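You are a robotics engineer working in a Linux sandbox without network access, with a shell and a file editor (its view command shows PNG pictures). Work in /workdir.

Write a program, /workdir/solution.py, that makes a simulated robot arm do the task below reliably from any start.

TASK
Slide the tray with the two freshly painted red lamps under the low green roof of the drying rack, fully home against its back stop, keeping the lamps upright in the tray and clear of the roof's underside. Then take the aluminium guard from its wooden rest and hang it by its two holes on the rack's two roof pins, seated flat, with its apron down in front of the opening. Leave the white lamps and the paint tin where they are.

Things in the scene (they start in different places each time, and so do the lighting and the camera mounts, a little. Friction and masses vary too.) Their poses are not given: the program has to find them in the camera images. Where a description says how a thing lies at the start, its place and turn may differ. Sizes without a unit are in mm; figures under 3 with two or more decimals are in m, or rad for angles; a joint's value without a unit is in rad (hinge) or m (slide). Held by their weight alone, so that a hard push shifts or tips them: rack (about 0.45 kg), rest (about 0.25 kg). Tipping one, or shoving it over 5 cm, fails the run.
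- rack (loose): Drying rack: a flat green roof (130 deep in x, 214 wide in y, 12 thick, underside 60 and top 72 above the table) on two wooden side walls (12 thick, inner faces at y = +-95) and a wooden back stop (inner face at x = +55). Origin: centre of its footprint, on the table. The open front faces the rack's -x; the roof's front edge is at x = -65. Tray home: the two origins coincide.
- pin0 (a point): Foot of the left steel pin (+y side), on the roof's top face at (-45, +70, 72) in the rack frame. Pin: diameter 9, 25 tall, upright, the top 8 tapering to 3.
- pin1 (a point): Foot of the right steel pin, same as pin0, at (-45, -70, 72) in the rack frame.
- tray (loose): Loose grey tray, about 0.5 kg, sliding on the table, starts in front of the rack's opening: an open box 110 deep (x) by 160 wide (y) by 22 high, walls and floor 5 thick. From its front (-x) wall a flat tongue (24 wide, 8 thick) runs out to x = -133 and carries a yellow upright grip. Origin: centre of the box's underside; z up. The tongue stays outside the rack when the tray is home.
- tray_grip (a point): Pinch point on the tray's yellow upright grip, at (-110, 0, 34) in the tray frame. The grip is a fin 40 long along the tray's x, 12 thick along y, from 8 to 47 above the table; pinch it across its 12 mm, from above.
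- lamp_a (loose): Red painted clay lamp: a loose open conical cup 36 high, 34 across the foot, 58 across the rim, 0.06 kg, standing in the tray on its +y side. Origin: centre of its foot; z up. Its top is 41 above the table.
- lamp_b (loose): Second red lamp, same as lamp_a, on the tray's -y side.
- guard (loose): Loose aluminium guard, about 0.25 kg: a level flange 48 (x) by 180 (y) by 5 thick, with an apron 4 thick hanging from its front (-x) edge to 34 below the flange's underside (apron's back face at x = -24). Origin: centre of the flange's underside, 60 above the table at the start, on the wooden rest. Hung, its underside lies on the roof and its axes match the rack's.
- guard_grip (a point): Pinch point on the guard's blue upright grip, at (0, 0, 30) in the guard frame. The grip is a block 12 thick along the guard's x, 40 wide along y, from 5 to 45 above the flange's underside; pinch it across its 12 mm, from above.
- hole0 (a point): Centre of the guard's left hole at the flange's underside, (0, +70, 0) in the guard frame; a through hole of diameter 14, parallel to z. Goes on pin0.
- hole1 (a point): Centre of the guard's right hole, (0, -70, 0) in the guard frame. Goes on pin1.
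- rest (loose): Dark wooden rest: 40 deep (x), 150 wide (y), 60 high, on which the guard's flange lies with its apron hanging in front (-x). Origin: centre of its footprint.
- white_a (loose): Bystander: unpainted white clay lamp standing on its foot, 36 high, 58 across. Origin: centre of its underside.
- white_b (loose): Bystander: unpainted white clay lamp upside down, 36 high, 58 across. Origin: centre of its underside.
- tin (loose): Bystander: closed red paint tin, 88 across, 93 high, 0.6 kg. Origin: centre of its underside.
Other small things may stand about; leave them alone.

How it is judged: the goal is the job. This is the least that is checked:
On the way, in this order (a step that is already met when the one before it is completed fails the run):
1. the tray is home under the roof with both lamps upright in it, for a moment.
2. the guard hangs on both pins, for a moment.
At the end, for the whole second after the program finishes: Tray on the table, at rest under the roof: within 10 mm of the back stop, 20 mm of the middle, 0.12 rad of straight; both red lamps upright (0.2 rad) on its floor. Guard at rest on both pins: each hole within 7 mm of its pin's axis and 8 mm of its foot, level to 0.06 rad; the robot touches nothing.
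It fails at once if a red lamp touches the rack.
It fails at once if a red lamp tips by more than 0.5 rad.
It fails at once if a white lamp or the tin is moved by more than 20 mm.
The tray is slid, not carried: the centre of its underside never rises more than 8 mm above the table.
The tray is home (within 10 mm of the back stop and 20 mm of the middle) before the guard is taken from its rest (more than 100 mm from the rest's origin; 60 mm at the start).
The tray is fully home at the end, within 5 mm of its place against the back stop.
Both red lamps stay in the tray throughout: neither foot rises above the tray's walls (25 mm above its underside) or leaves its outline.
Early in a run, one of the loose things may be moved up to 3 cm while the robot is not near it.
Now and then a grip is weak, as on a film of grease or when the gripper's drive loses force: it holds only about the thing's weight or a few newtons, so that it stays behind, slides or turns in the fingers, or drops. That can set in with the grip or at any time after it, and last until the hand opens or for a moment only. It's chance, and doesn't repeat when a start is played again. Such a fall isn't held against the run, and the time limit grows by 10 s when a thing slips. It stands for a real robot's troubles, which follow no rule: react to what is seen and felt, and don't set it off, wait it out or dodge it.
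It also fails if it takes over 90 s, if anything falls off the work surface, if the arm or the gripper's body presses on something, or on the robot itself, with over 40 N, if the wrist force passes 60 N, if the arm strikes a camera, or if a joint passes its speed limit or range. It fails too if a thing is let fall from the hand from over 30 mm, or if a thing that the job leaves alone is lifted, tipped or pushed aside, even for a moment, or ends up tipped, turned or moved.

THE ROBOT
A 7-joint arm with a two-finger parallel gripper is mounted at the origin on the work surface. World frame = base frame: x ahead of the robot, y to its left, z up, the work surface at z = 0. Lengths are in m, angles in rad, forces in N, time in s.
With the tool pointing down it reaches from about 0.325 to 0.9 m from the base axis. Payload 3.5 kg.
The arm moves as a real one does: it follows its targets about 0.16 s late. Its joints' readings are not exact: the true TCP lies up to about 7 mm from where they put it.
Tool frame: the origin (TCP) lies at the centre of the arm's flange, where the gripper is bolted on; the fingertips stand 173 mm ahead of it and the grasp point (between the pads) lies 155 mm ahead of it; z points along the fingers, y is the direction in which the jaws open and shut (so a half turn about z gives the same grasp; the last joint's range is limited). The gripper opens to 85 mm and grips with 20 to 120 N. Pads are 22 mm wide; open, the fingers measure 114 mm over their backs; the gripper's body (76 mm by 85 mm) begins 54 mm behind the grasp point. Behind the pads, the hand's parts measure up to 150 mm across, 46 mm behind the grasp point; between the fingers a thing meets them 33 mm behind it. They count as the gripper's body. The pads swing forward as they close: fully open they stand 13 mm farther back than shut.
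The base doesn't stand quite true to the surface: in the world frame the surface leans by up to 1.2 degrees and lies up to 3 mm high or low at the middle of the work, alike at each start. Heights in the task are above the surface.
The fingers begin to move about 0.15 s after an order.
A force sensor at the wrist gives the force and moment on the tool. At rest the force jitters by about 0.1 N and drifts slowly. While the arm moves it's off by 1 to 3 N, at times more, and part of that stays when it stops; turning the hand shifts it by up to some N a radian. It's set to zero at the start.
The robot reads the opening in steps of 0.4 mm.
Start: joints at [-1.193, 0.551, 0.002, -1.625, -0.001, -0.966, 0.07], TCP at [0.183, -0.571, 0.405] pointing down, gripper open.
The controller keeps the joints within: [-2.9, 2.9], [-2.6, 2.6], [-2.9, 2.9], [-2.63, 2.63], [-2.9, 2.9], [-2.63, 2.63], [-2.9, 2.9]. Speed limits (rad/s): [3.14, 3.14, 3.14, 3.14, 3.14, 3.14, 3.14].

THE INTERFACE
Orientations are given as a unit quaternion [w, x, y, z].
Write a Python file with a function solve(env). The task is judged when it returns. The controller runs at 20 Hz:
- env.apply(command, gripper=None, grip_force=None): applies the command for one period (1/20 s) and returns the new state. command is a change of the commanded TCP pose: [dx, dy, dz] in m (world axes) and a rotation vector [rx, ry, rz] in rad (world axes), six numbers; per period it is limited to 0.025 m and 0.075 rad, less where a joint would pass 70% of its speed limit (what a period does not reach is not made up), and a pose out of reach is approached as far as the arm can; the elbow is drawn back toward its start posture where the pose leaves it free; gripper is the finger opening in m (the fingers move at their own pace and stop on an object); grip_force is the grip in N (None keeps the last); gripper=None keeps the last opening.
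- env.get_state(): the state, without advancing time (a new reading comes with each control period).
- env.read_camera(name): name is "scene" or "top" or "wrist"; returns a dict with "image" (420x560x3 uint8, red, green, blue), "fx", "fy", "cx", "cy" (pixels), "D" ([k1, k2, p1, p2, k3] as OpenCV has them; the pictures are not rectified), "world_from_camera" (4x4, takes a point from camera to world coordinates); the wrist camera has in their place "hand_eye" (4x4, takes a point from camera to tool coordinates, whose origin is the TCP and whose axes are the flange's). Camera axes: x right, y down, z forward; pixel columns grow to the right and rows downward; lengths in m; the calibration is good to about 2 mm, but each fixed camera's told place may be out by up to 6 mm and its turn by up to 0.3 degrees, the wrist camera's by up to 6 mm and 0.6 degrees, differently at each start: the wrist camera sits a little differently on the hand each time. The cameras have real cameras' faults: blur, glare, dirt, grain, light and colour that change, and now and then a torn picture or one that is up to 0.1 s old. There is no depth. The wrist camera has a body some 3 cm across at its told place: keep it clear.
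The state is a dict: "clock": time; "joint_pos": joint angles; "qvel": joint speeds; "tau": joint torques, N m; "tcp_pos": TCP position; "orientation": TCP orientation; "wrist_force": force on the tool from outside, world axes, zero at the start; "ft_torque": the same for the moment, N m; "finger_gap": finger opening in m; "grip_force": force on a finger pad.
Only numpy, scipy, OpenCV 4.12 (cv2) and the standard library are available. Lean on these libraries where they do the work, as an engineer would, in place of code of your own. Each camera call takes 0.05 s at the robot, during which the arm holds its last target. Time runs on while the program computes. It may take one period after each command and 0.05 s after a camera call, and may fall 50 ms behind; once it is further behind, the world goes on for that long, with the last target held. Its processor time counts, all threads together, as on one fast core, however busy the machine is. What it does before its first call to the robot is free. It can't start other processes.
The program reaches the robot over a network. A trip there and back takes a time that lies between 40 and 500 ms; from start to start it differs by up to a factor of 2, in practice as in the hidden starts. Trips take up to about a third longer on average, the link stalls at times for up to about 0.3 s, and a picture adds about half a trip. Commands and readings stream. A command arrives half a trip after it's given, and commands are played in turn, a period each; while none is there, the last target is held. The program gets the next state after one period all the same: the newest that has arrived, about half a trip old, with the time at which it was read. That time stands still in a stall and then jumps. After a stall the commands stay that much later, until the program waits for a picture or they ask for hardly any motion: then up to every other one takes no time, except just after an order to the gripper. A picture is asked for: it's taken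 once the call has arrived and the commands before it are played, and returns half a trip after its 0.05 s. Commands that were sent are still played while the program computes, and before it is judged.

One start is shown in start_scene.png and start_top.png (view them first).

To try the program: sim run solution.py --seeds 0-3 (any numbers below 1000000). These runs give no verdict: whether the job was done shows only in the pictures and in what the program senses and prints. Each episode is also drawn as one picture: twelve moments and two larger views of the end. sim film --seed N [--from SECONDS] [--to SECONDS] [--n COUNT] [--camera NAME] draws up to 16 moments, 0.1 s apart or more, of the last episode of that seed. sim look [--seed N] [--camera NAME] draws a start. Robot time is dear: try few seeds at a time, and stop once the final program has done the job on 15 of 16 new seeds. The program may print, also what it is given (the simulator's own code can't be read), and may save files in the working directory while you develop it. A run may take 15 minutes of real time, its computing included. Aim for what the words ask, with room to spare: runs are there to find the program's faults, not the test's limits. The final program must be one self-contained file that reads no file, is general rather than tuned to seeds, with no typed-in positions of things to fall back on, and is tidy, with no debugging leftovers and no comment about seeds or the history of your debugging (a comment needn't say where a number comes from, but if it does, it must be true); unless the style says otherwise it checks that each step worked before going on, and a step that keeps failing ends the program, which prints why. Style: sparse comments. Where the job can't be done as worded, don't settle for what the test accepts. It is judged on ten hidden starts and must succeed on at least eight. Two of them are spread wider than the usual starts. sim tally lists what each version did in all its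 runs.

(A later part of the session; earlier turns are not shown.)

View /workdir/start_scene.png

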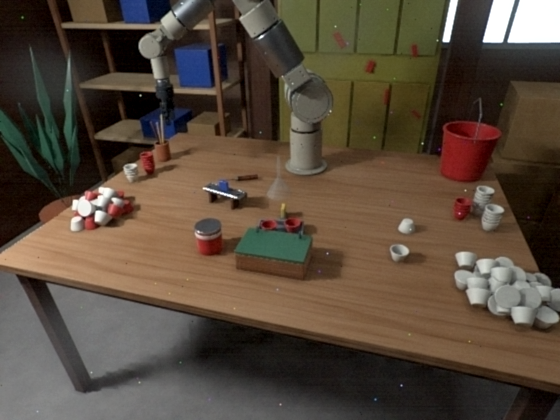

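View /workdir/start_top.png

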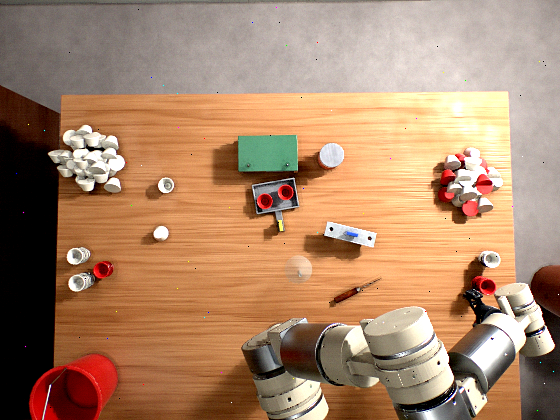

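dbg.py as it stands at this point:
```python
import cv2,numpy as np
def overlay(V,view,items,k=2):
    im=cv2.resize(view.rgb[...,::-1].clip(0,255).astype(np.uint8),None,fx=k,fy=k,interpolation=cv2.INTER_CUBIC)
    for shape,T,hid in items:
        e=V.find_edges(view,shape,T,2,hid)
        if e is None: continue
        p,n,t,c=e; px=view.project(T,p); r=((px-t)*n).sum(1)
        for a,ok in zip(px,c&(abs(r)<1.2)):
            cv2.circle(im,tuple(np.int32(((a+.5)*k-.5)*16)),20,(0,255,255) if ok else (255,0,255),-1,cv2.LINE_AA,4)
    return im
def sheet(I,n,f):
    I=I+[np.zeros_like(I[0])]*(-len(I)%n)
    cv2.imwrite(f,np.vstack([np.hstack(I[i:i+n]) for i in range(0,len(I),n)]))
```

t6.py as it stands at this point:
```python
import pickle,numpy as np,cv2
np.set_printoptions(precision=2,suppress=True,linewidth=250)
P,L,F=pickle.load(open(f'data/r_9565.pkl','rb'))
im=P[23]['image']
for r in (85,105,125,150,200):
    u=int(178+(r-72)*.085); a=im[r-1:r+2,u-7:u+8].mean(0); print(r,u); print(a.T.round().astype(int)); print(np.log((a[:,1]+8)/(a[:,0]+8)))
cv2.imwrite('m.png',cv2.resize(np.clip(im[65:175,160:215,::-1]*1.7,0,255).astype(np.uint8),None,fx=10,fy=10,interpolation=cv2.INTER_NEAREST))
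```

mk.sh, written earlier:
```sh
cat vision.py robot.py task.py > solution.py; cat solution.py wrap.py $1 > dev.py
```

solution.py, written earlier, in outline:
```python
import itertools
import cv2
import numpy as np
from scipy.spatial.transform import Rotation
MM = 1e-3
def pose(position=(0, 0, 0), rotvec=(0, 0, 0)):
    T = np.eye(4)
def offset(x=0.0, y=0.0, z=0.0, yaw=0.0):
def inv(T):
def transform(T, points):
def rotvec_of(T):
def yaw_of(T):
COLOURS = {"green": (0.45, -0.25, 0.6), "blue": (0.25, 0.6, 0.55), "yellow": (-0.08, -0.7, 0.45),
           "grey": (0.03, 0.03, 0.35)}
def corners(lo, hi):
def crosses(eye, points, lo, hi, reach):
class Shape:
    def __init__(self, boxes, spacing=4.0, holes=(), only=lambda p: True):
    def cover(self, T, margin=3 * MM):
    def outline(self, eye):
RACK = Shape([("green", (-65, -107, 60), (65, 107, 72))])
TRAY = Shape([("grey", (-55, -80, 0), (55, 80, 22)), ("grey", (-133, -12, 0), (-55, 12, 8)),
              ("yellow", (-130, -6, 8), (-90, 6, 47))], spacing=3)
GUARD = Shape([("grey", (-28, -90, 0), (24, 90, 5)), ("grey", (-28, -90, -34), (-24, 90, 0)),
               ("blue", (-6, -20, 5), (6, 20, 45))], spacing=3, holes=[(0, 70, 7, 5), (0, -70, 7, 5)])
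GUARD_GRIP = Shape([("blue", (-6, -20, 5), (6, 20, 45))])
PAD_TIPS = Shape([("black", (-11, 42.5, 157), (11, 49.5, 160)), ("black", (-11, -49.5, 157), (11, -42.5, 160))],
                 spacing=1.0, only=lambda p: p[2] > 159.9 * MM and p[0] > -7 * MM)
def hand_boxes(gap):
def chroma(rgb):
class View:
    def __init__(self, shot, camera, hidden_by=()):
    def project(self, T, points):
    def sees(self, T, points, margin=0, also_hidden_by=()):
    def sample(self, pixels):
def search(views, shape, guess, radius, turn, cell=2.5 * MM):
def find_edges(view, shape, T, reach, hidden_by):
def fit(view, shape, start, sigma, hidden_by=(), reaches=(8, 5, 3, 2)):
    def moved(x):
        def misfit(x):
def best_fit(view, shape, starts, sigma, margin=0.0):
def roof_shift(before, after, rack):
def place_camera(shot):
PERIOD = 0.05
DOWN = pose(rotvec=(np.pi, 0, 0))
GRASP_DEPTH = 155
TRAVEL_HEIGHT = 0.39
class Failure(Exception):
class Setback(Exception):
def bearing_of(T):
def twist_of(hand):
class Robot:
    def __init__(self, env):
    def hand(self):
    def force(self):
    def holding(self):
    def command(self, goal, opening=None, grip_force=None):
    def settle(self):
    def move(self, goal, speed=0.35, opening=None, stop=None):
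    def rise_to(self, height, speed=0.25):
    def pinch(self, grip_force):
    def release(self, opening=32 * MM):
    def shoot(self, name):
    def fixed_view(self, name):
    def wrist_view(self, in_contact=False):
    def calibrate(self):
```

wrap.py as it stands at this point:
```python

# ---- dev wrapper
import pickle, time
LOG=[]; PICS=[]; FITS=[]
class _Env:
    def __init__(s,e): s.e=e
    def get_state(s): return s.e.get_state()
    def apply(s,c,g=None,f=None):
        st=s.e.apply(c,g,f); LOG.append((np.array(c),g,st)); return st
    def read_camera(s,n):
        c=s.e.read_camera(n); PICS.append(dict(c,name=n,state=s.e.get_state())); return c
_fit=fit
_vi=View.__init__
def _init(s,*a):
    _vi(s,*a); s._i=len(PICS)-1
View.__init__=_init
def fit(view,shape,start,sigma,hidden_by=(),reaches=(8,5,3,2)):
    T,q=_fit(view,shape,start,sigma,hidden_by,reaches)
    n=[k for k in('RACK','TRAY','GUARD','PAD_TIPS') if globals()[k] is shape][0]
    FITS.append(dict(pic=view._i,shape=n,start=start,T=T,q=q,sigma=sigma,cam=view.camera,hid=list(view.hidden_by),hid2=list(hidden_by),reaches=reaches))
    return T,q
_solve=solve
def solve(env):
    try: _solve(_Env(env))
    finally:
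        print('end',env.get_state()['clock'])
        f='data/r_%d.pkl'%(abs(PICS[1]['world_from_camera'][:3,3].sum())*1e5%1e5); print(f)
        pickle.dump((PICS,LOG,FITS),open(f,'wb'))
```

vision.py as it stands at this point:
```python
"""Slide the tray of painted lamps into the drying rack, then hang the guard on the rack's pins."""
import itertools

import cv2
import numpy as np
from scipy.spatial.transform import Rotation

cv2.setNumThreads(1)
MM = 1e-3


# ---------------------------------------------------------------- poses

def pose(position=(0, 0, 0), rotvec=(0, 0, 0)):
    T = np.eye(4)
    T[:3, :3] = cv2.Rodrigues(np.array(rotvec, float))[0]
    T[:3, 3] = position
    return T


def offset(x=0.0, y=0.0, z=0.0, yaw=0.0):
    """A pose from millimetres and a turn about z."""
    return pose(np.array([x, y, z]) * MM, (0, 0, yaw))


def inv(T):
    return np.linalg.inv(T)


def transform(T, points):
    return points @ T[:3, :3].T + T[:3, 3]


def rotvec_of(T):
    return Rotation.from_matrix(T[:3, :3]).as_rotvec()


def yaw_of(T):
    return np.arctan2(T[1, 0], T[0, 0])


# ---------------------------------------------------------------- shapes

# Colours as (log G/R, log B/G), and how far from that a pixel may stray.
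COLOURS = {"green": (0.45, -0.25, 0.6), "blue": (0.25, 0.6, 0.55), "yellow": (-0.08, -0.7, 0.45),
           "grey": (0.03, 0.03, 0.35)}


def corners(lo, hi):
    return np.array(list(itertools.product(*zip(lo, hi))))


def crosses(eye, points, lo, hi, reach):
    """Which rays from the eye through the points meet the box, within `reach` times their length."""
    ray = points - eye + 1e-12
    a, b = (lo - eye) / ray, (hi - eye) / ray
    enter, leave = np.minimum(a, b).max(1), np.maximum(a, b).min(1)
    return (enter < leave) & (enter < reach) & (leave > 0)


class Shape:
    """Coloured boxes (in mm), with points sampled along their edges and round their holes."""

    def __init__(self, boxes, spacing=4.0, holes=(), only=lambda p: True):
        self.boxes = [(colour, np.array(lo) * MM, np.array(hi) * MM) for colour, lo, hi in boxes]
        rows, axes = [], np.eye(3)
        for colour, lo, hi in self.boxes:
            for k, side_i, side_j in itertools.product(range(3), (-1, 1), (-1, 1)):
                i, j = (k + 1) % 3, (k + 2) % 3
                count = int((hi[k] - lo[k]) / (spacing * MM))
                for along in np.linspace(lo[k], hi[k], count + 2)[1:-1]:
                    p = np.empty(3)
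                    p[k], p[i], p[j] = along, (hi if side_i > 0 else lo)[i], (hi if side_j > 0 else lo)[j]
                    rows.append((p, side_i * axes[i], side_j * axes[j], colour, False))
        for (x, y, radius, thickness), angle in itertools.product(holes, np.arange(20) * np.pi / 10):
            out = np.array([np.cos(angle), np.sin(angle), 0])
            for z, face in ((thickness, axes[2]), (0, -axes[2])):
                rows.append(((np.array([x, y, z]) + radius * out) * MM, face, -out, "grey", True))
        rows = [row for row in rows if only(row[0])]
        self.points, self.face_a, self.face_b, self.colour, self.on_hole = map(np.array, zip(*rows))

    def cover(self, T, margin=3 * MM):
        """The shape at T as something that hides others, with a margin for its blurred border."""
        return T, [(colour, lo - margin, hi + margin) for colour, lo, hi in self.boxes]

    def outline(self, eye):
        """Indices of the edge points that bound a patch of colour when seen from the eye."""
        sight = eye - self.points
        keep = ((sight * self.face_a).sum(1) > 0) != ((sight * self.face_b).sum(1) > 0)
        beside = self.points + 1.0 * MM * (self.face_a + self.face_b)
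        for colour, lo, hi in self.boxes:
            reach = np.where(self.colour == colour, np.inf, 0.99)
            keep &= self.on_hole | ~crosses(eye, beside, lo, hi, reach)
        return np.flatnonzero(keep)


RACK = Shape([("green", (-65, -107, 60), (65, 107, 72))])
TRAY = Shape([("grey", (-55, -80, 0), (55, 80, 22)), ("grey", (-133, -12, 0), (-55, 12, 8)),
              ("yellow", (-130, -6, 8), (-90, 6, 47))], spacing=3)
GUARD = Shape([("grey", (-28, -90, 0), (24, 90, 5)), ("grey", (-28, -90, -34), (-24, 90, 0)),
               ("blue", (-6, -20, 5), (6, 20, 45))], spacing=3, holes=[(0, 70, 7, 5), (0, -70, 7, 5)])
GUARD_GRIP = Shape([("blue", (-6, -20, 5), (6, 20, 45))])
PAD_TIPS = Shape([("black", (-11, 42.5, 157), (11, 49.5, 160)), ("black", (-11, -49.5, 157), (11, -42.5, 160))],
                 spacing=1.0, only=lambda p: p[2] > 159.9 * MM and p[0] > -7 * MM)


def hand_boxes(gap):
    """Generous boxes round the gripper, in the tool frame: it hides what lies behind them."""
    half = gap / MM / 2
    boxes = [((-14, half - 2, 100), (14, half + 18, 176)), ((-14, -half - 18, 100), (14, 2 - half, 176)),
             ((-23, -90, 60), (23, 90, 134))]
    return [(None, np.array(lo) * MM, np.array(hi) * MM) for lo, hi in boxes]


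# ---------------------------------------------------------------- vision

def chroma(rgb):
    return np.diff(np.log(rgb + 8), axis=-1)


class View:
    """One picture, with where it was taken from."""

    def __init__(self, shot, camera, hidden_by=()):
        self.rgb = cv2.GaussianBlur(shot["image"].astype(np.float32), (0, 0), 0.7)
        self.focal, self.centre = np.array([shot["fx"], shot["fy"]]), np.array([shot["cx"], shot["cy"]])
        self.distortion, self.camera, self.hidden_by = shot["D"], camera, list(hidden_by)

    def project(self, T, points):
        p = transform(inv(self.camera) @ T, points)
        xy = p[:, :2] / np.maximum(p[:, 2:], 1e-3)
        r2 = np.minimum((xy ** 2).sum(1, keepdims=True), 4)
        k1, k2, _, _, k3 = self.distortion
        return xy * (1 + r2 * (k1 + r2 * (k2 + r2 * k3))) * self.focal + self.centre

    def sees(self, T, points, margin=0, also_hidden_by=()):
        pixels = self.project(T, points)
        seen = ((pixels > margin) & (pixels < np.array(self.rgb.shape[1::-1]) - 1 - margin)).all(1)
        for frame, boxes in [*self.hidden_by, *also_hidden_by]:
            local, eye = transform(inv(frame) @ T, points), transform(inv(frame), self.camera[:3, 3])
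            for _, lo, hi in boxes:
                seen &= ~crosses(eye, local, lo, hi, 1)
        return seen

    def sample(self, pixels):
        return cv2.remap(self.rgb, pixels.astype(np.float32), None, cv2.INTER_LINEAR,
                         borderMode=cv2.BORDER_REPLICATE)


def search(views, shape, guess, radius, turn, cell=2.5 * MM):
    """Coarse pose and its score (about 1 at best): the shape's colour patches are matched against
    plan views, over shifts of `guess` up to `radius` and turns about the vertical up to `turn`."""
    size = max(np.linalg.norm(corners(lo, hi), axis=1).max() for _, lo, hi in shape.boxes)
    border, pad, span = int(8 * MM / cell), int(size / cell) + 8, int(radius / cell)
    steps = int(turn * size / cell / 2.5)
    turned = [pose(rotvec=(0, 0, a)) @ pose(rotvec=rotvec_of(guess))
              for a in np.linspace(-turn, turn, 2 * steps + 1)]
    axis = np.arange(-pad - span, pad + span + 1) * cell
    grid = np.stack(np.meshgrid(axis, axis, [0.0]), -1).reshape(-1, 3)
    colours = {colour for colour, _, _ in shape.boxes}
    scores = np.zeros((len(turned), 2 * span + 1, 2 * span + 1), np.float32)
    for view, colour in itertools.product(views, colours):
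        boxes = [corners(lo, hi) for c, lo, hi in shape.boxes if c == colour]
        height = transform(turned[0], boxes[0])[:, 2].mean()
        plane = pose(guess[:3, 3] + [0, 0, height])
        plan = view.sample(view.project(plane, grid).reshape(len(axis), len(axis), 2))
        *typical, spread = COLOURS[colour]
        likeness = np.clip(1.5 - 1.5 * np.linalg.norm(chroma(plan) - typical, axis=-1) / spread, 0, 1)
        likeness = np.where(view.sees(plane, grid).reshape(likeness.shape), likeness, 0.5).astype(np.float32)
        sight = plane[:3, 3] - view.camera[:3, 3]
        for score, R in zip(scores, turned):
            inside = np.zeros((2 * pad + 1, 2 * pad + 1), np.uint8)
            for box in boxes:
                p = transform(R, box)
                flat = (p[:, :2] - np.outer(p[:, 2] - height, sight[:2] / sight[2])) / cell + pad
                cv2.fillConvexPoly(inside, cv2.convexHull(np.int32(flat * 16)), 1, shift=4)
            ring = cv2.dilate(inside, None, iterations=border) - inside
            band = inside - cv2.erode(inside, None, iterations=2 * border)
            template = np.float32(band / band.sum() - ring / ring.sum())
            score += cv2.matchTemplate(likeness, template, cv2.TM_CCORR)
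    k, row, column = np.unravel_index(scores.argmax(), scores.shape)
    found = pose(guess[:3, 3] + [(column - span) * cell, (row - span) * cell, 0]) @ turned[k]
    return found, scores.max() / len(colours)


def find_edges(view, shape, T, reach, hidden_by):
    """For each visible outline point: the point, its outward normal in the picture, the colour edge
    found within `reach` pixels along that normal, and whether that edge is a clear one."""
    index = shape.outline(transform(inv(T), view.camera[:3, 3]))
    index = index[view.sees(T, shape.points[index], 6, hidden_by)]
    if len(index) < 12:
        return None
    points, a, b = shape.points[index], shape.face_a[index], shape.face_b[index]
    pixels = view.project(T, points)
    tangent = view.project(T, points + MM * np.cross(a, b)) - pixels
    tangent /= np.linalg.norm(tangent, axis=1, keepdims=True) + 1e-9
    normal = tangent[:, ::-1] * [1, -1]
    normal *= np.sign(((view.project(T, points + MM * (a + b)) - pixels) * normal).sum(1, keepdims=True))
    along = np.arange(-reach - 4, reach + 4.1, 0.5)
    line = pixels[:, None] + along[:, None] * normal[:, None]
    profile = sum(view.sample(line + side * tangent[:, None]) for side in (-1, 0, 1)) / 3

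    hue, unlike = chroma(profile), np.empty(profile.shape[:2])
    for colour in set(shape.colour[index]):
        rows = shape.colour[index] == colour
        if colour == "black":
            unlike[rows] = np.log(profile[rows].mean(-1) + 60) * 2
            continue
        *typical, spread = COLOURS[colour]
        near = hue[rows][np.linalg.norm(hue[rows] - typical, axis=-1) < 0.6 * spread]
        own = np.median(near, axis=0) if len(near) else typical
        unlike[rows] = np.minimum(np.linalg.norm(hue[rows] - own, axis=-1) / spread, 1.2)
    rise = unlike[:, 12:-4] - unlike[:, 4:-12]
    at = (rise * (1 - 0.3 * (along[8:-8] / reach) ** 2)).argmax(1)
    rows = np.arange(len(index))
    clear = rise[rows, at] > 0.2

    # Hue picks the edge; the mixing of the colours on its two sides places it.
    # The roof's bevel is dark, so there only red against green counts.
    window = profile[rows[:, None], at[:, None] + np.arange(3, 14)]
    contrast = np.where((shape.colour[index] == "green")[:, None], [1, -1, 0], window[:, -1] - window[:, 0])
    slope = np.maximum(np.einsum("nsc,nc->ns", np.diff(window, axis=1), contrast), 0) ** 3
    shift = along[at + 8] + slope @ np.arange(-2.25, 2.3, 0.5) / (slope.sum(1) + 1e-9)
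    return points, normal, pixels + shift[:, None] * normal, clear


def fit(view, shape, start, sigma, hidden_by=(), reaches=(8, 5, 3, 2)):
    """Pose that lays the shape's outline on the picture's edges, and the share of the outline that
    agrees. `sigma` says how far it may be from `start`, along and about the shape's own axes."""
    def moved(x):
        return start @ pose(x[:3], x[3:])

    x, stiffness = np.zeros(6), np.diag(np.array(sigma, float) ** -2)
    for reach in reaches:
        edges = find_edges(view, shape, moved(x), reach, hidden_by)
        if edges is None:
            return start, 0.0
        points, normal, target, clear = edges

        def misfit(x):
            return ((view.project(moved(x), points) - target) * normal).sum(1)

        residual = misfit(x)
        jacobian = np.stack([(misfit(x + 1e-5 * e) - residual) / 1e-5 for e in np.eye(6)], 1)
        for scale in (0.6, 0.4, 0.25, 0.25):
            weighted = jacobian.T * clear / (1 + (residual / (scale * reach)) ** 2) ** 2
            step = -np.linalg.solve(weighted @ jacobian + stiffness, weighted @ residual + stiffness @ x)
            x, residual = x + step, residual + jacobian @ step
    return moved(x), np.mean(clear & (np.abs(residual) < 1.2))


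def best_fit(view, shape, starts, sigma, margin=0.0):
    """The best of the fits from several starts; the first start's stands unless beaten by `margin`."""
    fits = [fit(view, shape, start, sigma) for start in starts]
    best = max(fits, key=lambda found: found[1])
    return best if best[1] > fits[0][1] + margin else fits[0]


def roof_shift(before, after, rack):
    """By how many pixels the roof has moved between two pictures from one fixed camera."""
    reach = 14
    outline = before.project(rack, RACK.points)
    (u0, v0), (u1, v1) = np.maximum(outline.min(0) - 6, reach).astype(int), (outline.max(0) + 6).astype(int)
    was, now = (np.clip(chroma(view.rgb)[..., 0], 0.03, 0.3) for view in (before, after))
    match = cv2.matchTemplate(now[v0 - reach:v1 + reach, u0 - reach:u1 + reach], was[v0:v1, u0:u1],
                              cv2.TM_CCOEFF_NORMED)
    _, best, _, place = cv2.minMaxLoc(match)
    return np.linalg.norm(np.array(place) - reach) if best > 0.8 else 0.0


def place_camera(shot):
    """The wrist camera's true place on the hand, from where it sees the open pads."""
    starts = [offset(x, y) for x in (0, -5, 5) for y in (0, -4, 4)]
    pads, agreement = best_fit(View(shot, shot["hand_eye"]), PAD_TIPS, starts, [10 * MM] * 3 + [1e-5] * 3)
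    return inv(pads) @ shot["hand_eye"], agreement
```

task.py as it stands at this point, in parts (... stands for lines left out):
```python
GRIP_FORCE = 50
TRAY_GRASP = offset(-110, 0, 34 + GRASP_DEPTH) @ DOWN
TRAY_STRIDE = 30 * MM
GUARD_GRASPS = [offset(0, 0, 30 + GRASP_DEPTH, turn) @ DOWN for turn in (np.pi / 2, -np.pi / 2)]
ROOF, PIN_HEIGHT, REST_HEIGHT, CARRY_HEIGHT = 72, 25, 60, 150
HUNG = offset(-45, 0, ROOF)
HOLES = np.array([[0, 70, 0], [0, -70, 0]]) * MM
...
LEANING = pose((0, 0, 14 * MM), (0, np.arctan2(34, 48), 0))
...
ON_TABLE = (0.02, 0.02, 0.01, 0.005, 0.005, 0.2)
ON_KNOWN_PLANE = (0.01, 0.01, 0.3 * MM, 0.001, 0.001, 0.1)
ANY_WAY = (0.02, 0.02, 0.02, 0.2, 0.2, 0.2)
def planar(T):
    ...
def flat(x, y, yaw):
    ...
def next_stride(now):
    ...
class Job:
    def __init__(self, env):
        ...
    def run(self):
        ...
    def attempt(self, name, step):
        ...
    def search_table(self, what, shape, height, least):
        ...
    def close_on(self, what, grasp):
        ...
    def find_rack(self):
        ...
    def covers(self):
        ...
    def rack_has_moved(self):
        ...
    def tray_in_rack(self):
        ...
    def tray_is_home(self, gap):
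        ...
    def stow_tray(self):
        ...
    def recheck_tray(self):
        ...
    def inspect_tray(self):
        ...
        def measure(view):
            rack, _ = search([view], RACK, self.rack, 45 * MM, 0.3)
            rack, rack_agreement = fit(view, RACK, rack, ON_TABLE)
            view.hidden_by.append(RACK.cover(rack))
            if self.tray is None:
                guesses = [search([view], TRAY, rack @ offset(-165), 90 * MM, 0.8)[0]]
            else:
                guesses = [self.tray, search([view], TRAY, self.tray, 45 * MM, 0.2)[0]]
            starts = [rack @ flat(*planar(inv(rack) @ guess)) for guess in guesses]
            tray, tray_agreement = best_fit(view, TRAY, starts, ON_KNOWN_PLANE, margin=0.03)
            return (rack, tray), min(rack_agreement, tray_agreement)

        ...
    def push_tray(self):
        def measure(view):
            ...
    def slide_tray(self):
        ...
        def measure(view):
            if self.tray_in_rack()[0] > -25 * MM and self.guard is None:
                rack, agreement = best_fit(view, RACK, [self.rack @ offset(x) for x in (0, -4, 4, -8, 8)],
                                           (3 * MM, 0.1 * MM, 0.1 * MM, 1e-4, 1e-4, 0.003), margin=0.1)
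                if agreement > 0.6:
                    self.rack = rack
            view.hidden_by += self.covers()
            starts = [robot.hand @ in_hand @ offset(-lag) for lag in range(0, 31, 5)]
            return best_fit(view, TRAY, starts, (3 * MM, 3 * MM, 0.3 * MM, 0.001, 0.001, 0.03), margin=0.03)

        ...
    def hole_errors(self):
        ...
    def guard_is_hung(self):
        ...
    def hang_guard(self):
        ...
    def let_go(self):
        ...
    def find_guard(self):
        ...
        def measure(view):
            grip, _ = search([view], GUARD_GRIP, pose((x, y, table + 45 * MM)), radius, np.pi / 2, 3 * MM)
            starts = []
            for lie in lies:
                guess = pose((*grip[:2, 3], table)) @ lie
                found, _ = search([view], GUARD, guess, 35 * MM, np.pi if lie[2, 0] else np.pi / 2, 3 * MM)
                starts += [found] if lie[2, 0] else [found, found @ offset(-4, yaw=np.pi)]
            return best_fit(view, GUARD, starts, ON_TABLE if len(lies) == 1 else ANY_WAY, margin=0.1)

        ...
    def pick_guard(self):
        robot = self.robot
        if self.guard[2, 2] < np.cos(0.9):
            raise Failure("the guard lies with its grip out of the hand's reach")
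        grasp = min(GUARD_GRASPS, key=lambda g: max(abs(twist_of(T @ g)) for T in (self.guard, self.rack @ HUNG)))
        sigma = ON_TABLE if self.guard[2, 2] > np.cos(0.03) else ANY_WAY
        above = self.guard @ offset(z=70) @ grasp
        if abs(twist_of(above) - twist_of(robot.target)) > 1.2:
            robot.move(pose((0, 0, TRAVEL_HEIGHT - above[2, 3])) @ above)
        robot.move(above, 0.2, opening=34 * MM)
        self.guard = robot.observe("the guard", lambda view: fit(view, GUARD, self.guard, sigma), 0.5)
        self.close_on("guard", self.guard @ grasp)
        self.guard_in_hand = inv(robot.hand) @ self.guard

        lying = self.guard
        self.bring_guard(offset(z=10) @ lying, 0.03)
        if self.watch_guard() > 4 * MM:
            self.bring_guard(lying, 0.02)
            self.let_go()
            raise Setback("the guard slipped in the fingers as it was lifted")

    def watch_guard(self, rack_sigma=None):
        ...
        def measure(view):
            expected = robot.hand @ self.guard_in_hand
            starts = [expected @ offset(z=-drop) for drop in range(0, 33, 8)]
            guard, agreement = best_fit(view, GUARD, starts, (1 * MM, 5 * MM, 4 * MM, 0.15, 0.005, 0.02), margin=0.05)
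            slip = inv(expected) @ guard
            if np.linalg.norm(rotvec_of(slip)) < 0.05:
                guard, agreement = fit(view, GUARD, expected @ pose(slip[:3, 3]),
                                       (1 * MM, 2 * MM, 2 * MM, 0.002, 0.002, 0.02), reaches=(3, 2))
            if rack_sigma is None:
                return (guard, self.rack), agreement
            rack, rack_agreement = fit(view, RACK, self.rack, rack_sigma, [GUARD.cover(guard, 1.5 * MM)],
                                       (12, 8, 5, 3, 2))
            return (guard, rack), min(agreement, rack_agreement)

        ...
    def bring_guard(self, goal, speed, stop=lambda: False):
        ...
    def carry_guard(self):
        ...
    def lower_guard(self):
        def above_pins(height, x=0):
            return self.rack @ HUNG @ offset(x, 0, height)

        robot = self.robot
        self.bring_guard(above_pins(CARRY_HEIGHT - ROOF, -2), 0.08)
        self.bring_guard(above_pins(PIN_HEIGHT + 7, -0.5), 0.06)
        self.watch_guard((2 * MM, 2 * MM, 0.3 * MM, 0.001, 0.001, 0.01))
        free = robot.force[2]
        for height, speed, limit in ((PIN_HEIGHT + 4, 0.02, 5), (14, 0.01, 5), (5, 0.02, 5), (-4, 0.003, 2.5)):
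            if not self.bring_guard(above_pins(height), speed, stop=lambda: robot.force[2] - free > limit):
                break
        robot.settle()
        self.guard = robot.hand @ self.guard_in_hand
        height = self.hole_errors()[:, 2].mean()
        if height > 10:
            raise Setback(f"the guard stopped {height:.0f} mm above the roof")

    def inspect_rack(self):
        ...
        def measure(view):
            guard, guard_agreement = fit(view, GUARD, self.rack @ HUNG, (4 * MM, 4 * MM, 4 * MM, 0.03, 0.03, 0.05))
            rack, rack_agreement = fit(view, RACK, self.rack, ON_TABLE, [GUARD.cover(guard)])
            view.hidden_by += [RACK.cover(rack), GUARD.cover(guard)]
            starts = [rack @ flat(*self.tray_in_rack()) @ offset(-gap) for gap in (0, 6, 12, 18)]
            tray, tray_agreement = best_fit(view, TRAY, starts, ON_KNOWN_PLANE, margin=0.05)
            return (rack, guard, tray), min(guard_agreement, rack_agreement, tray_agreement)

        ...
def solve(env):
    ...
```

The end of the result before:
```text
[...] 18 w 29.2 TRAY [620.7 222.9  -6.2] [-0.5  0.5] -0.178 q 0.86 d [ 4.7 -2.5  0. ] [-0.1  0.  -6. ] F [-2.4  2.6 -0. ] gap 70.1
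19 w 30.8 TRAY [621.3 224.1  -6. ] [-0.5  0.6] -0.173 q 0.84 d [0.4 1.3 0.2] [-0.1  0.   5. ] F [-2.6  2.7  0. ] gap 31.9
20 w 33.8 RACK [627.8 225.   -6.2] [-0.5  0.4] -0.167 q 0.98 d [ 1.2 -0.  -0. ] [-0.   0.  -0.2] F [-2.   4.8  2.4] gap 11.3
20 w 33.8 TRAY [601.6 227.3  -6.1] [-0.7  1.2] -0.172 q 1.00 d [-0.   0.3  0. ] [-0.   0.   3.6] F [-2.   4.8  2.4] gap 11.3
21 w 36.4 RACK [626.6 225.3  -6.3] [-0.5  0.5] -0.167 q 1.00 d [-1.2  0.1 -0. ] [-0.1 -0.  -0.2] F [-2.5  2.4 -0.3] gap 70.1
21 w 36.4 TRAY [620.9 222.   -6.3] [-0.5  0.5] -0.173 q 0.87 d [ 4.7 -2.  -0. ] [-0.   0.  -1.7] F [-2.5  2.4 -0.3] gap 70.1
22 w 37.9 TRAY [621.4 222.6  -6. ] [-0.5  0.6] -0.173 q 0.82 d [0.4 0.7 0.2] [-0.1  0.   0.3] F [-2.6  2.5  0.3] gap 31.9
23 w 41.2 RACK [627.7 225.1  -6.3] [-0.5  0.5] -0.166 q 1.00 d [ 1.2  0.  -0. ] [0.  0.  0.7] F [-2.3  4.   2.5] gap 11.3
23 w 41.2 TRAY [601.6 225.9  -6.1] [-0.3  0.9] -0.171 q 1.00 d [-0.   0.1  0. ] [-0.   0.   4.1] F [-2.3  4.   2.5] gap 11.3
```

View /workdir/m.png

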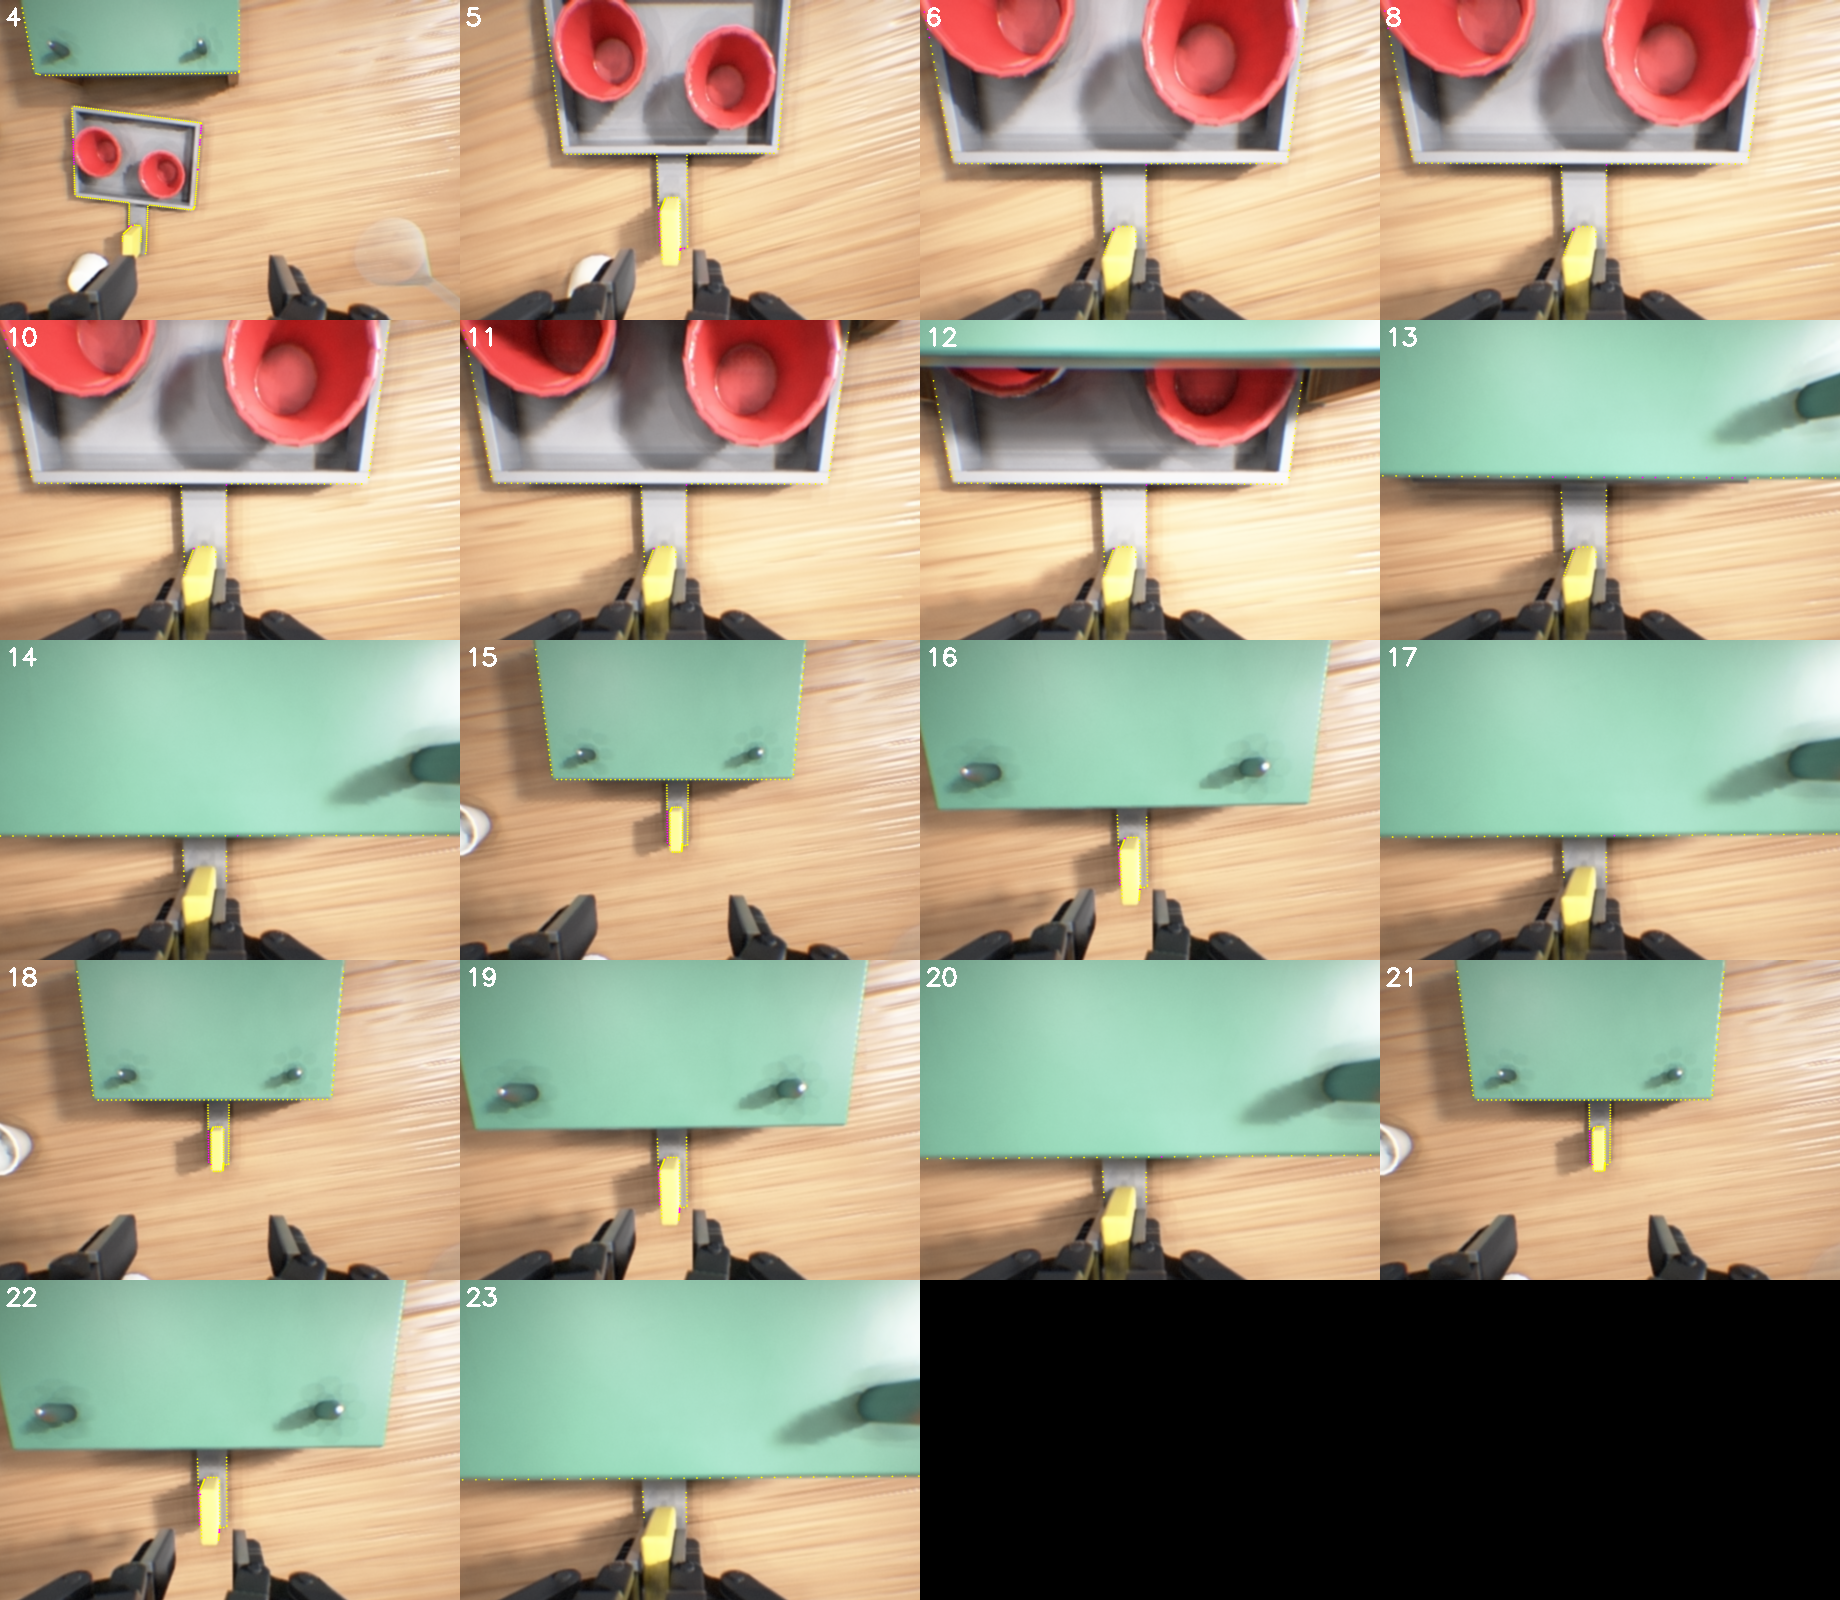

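```bash
cd /workdir; cat > t6.py <<'E'
import pickle,numpy as np,sys
import solution as V
from solution import *
from dbg import *
I=[]
for k in (11635,7539,11420):
    P,L,F=pickle.load(open(f'data/r_{k}.pkl','rb')); i=len(P)-1
    fs=[f for f in F if f['pic']==i]; fs=[max([f for f in fs if f['shape']==n],key=lambda f:f['q']) for n in ('RACK','GUARD','TRAY')]
    v=View(P[i],fs[0]['cam'],fs[0]['hid'][:1])
    I.append(overlay(V,v,[(getattr(V,f['shape']),f['T'],f['hid'][1:]+f['hid2']) for f in fs],4)[:1200,950:1600])
sheet(I,3,'m.png')
E
python3 t6.py
```

View /workdir/m.png

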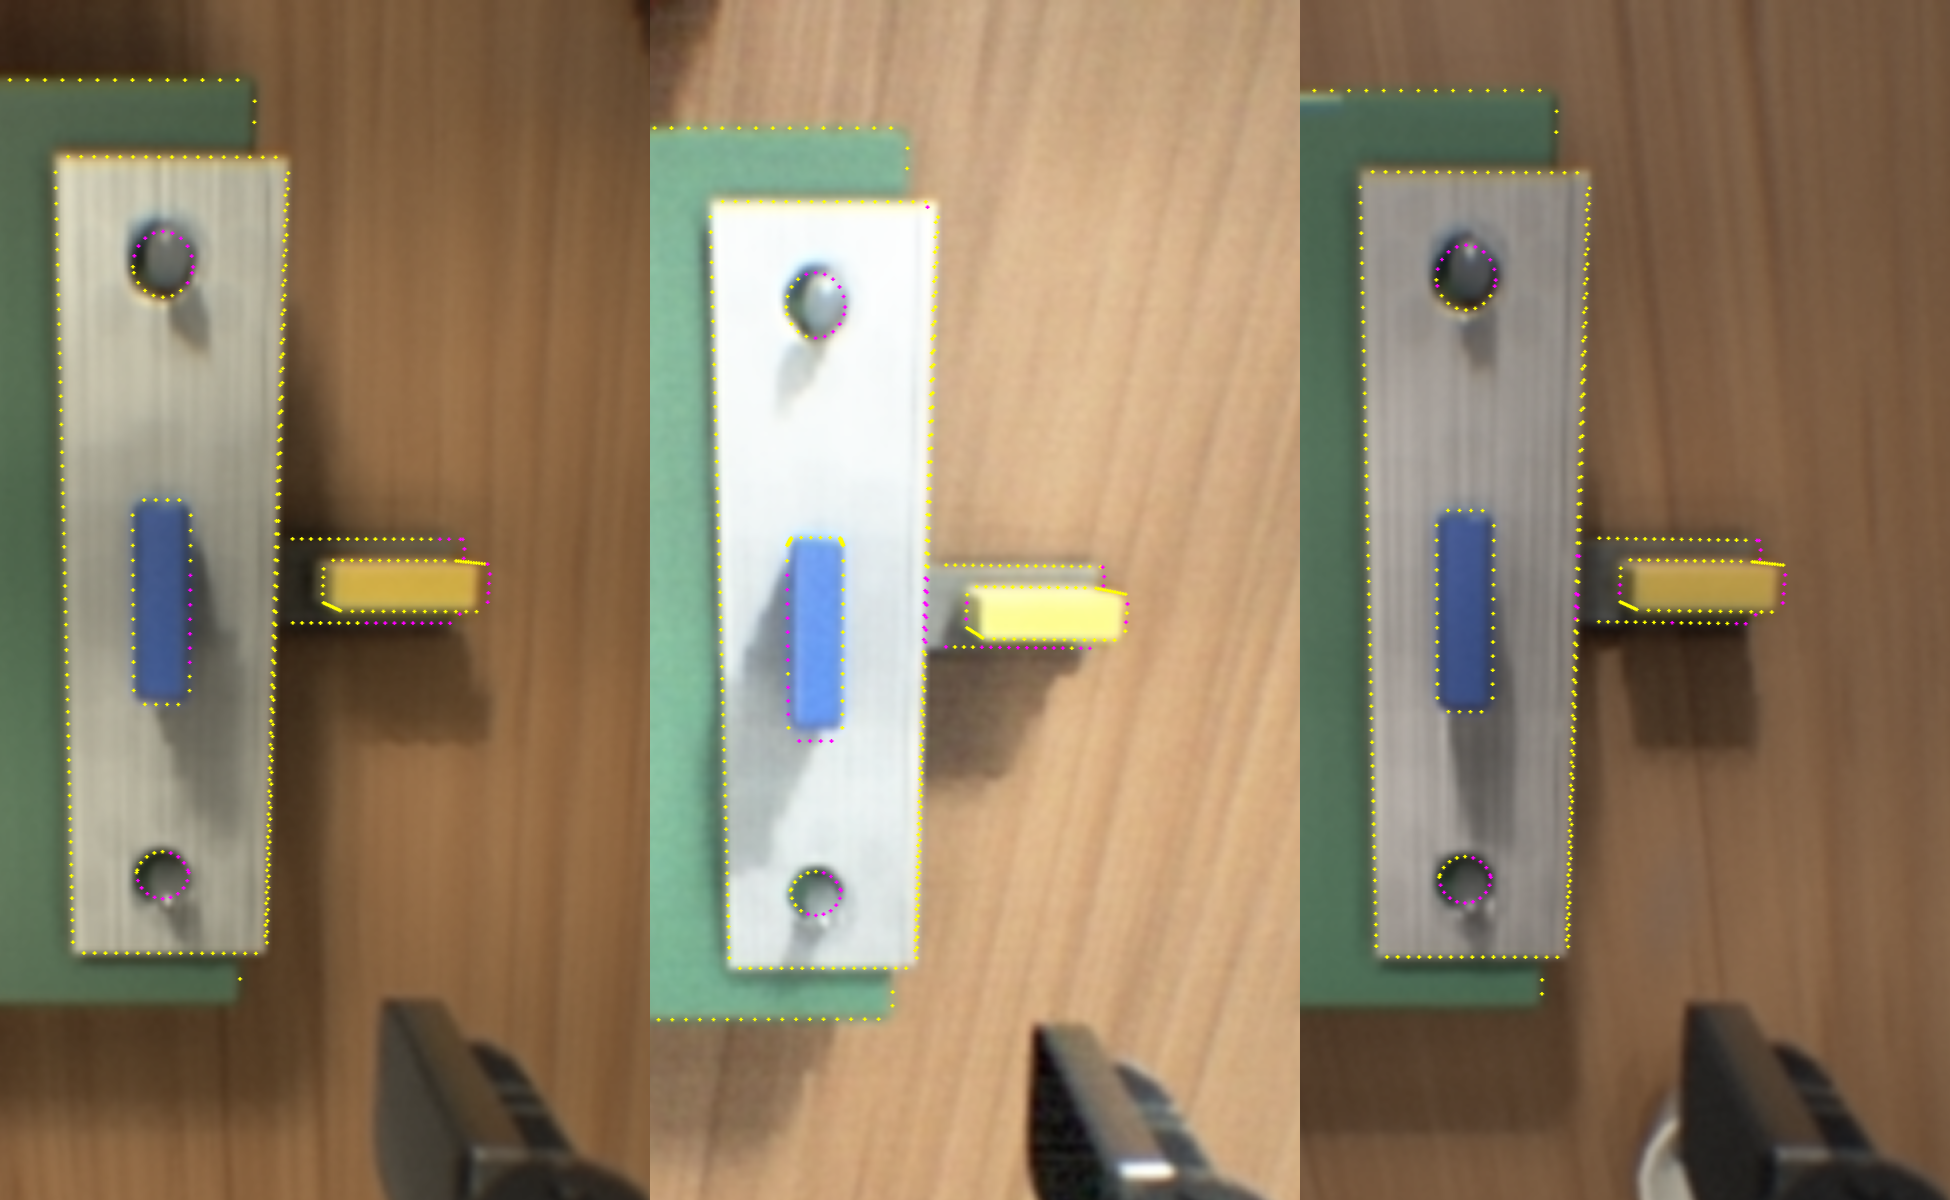

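```bash
cd /workdir; python3 - <<'E'
import re
s=open('vision.py').read()
a=s.index("def fit(view"); b=s.index("def roof_shift")
s=s[:a]+'''def refine(view, shape, start, sigma, hidden_by, reaches):
    """Robust Gauss-Newton fit of the outline to the edges. Returns the pose and which points agree."""
    def moved(x):
        return start @ pose(x[:3], x[3:])

    def misfit(x):
        return ((view.project(moved(x), points) - target) * normal).sum(1)

    x, stiffness = np.zeros(6), np.diag(np.array(sigma, float) ** -2)
    for reach in reaches:
        edges = find_edges(view, shape, moved(x), reach, hidden_by)
        if edges is None:
            return start, np.zeros(1, bool)
        points, normal, target, clear = edges
        residual = misfit(x)
        jacobian = np.stack([(misfit(x + 1e-5 * e) - residual) / 1e-5 for e in np.eye(6)], 1)
        for scale in (0.6, 0.4, 0.25, 0.25):
            weighted = jacobian.T * clear / (1 + (residual / (scale * reach)) ** 2) ** 2
            step = -np.linalg.solve(weighted @ jacobian + stiffness, weighted @ residual + stiffness @ x)
            x, residual = x + step, residual + jacobian @ step
    return moved(x), clear & (np.abs(residual) < 1.2)


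def fit(view, shape, starts, sigma, hidden_by=(), reaches=(8, 5, 3, 2), margin=0.1):
    """The best supported pose near any of the `starts`, and the share of its outline that agrees.
    `sigma` is how far it may move from its start, along and about the shape's own axes.
    The first start's pose stands unless another is better by `margin`."""
    fits = [refine(view, shape, start, sigma, hidden_by, reaches) for start in starts]
    support = np.array([agrees.sum() - 0.5 * (~agrees).sum() for _, agrees in fits])
    support[0] += margin * len(fits[0][1])
    found, agrees = fits[support.argmax()]
    return found, agrees.mean()


'''+s[b:]
s=s.replace("best_fit(View(shot, shot[\"hand_eye\"]), PAD_TIPS, starts, [10 * MM] * 3 + [1e-5] * 3)","fit(View(shot, shot[\"hand_eye\"]), PAD_TIPS, starts, [10 * MM] * 3 + [1e-5] * 3, margin=0)")
s=s.replace('''TRAY = Shape([("grey", (-55, -80, 0), (55, 80, 22)), ("grey", (-133, -12, 0), (-55, 12, 8)),
              ("yellow", (-130, -6, 8), (-90, 6, 47))], spacing=3)
''','''TRAY_BOXES = [("grey", (-55, -80, 0), (55, 80, 22)), ("grey", (-133, -12, 0), (-55, 12, 8)),
              ("yellow", (-130, -6, 8), (-90, 6, 47))]
HELD_TRAY = Shape(TRAY_BOXES, spacing=3)
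# From above, the grip's end towards the box shows as a dim sliver that would mislead a fit.
TRAY = Shape(TRAY_BOXES, spacing=2.5, only=lambda p: abs(p[0] + 90 * MM) > 0.01 * MM)
''')
open('vision.py','w').write(s)
s=open('task.py').read()
R=[("fit(view, RACK, rack, ON_TABLE)","fit(view, RACK, [rack], ON_TABLE)"),
("best_fit(view, TRAY, starts, ON_KNOWN_PLANE, margin=0.03)","fit(view, TRAY, starts, ON_KNOWN_PLANE)"),
("best_fit(view, TRAY, starts, (3 * MM, 3 * MM, 0.3 * MM, 0.001, 0.001, 0.03), margin=0.03)","fit(view, HELD_TRAY, starts, (3 * MM, 3 * MM, 0.3 * MM, 0.001, 0.001, 0.03))"),
('''best_fit(view, RACK, [self.rack @ offset(x) for x in (0, -4, 4, -8, 8)],
                                           (3 * MM, 0.1 * MM, 0.1 * MM, 1e-4, 1e-4, 0.003), margin=0.1)''','''fit(view, RACK, [self.rack @ offset(x) for x in (0, -4, 4, -8, 8)],
                                      (3 * MM, 0.1 * MM, 0.1 * MM, 1e-4, 1e-4, 0.003))'''),
("else ANY_WAY, margin=0.1)","else ANY_WAY, margin=0.15)"),
("fit(view, GUARD, self.guard, sigma)","fit(view, GUARD, [self.guard], sigma)"),
("0.15, 0.005, 0.02), margin=0.05)","0.15, 0.005, 0.02))"),
("fit(view, GUARD, expected @ pose(slip[:3, 3]),","fit(view, GUARD, [expected @ pose(slip[:3, 3])],"),
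('''fit(view, RACK, self.rack, rack_sigma, [GUARD.cover(guard, 1.5 * MM)],
                                       (12, 8, 5, 3, 2))''','''fit(view, RACK, [self.rack], rack_sigma, [GUARD.cover(guard, 1.5 * MM)],
                                       reaches=(12, 8, 5, 3, 2))'''),
('''            guard, guard_agreement = fit(view, GUARD, self.rack @ HUNG, (4 * MM, 4 * MM, 4 * MM, 0.03, 0.03, 0.05))
            rack, rack_agreement = fit(view, RACK, self.rack, ON_TABLE, [GUARD.cover(guard)])
''','''            guard, guard_agreement = fit(view, GUARD, [self.rack @ HUNG], (0.01, 0.01, 0.01, 0.01, 0.01, 0.05))
            rack, rack_agreement = fit(view, RACK, [self.rack], ON_TABLE, [GUARD.cover(guard)])
'''),
("ON_KNOWN_PLANE, margin=0.05)","ON_KNOWN_PLANE)"),
("best_fit(","fit("),
('''        def above_pins(height, x=0):
            return self.rack @ HUNG @ offset(x, 0, height)
''','''        def above_pins(height):
            """Aims a little to the front, which keeps the apron off the roof's edge."""
            return self.rack @ HUNG @ offset(-0.8, 0, height)
'''),
("above_pins(CARRY_HEIGHT - ROOF, -2)","above_pins(CARRY_HEIGHT - ROOF)"),("above_pins(PIN_HEIGHT + 7, -0.5)","above_pins(PIN_HEIGHT + 7)"),
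]
for a,b in R:
    assert a in s,a
    s=s.replace(a,b)
open('task.py','w').write(s)
s=open('wrap.py').read()
a=s.index("def fit("); b=s.index("_solve=solve")
s=s[:a]+'''def fit(view,shape,starts,sigma,hidden_by=(),reaches=(8,5,3,2),margin=0.1):
    T,q=_fit(view,shape,starts,sigma,hidden_by,reaches,margin)
    n=[k for k in('RACK','TRAY','HELD_TRAY','GUARD','PAD_TIPS') if globals()[k] is shape][0]
    FITS.append(dict(pic=view._i,shape=n,start=starts[0],starts=starts,T=T,q=q,sigma=sigma,cam=view.camera,hid=list(view.hidden_by),hid2=list(hidden_by),reaches=reaches))
    return T,q
'''+s[b:]
open('wrap.py','w').write(s)
E
sh mk.sh; cat > t6.py <<'E'
import pickle,numpy as np,sys
from solution import *
np.set_printoptions(precision=1,suppress=True,linewidth=200)
for k in (11635,7539,11420,8549,9565,11533):
    P,L,F=pickle.load(open(f'data/r_{k}.pkl','rb')); print(k)
    for i,c in enumerate(P):
        fs=[f for f in F if f['pic']==i and f['shape']=='TRAY']; rs=[f for f in F if f['pic']==i and f['shape']=='RACK']
        if not fs or i<12: continue
        v=View(c,fs[0]['cam'],fs[0]['hid'])
        if c['state']['finger_gap']<.02:
            T,q=fit(v,HELD_TRAY,[f['start'] for f in fs],fs[0]['sigma']); print('   held',i,(inv(fs[0]['start'])@T)[:3,3]*1e3,'%.2f'%q,end='')
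            # pretend the tray lags 15 mm
            T2,q=fit(v,HELD_TRAY,[f['start']@offset(15) for f in fs],fs[0]['sigma']); print('  lag test',(inv(T)@T2)[:3,3]*1e3,'%.2f'%q)
        elif rs:
            T,q=fit(v,TRAY,[f['start'] for f in fs],fs[0]['sigma']); print('   far',i,planar(inv(rs[0]['T'])@T)*1e3,'%.2f'%q)
    gs=[f for f in F if f['pic']==i and f['shape']=='GUARD']
    if gs:
        v=View(c,gs[0]['cam'],gs[0]['hid'][:1]); T,q=fit(v,GUARD,[gs[0]['start']],(.01,.01,.01,.01,.01,.05)); print('   holes',((transform(inv(rs[0]['T']@HUNG)@T,HOLES)-HOLES)*1e3).ravel(),q)
E
python3 t6.py
```

```text
11635
   held 12 [0.  0.1 0. ] 0.98  lag test [-0.  0.  0.] 0.98
   held 13 [-0.3  0.1 -0. ] 0.98  lag test [ 0. -0. -0.] 0.98
   held 14 [ 0.2 -0.1 -0. ] 0.94  lag test [-0.2 -0.1 -0. ] 0.97
   held 15 [ 0.2 -0.1 -0. ] 0.93  lag test [0. 0. 0.] 0.93
   far 16 [  0.4  -0.9 -10.8] 0.83
   far 24 [ 0.1 -0.4 -4. ] 0.94
   holes [ 1.3 -0.7  1.6  0.8 -0.7  1.5] 0.8888888888888888
7539
   held 12 [ 0.  -0.1  0.2] 0.94  lag test [0. 0. 0.] 0.94
   held 13 [-0.  -0.1  0.1] 0.94  lag test [0. 0. 0.] 0.94
   held 14 [ 0.  -0.2 -0. ] 0.98  lag test [-0.  0. -0.] 0.98
   held 15 [ 0.5  0.1 -0. ] 0.95  lag test [0.4 0.2 0. ] 0.95
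   held 16 [-0.2  0.1 -0. ] 0.96  lag test [-0.2  0.  -0. ] 0.96
   far 17 [-0.8  0.7 -0.4] 0.84
   far 25 [ 0.3  1.1 -0.7] 0.82
   holes [ 1.8 -0.6  2.1  1.7 -0.6  2.7] 0.7682539682539683
11420
   held 12 [ 0.  -0.   0.2] 0.99  lag test [ 0.  0. -0.] 0.99
   held 13 [ 0.  -0.2  0.2] 0.98  lag test [ 0.  0. -0.] 0.98
   held 14 [ 0.   0.1 -0.1] 0.99  lag test [ 0. -0.  0.] 0.99
   held 15 [-0.3  0.2 -0. ] 1.00  lag test [ 0. -0.  0.] 1.00
   held 16 [-0.4  0.1 -0. ] 0.88  lag test [ 1.1 -0.3  0. ] 0.92
   far 17 [  0.6  -2.7 -17.6] 0.85
   far 25 [ 0.5 -1.9 -7.8] 0.92
   holes [1.4 0.3 1.  0.8 0.3 1.2] 0.8819444444444444
8549
   held 12 [0.  0.1 0.2] 0.96  lag test [ 0. -0.  0.] 0.96
   held 13 [ 0.1 -0.1  0.2] 0.94  lag test [0. 0. 0.] 0.94
   held 14 [ 0. -0.  0.] 1.00  lag test [ 0. -0.  0.] 1.00
   held 15 [ 0.7 -0.2 -0. ] 0.97  lag test [-0.1 -0.1 -0. ] 1.00
   held 16 [-0.5  0.1  0. ] 0.95  lag test [ 0.8 -0.3  0. ] 0.95
   far 17 [-0.7 -2.2 -3.7] 0.83
   far 25 [-0.1 -3.2 -8.9] 0.82
   holes [ 0.9 -0.   0.3  0.2 -0.   0.8] 0.7762711864406779
9565
   held 12 [ 0.   0.2 -0.1] 0.94  lag test [-0.  0.  0.] 0.94
   held 13 [-0.  -0.1 -0. ] 0.95  lag test [ 0.  0. -0.] 0.95
   held 14 [ 0.  -0.1 -0.1] 1.00  lag test [0. 0. 0.] 1.00
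   held 15 [ 0.   0.1 -0. ] 1.00  lag test [0. 0. 0.] 1.00
   held 16 [0.  0.1 0. ] 1.00  lag test [ 0.3 -0.1  0. ] 1.00
   far 17 [-0.3 -1.6 -9.7] 0.84
   far 25 [ -0.8  -0.8 -10.8] 0.87
   far 27 [ -0.8  -1.  -12. ] 0.85
   holes [1.4 1.7 5.2 1.1 1.7 7.2] 0.8501742160278746
11533
   held 12 [-0.  -0.   0.1] 0.98  lag test [ 0.  0. -0.] 0.98
   held 13 [-0.   0.5 -0. ] 0.98  lag test [0.2 0.  0. ] 0.98
   held 14 [ 0.  -0.1 -0. ] 0.97  lag test [0.2 0.  0. ] 0.97
   far 15 [ -5.6  -1.8 -11.7] 0.80
   held 17 [ 0.5  0.3 -0. ] 0.97  lag test [ 0.1 -0.   0. ] 0.97
   far 18 [-5.1 -3.1 -9.8] 0.85
   held 20 [0.5 0.3 0. ] 0.97  lag test [ 0.1 -0.   0. ] 0.97
   far 21 [-4.8 -4.  -4.6] 0.85
   held 23 [ 0.5  0.1 -0. ] 0.97  lag test [ 0.1 -0.1  0. ] 0.97
```

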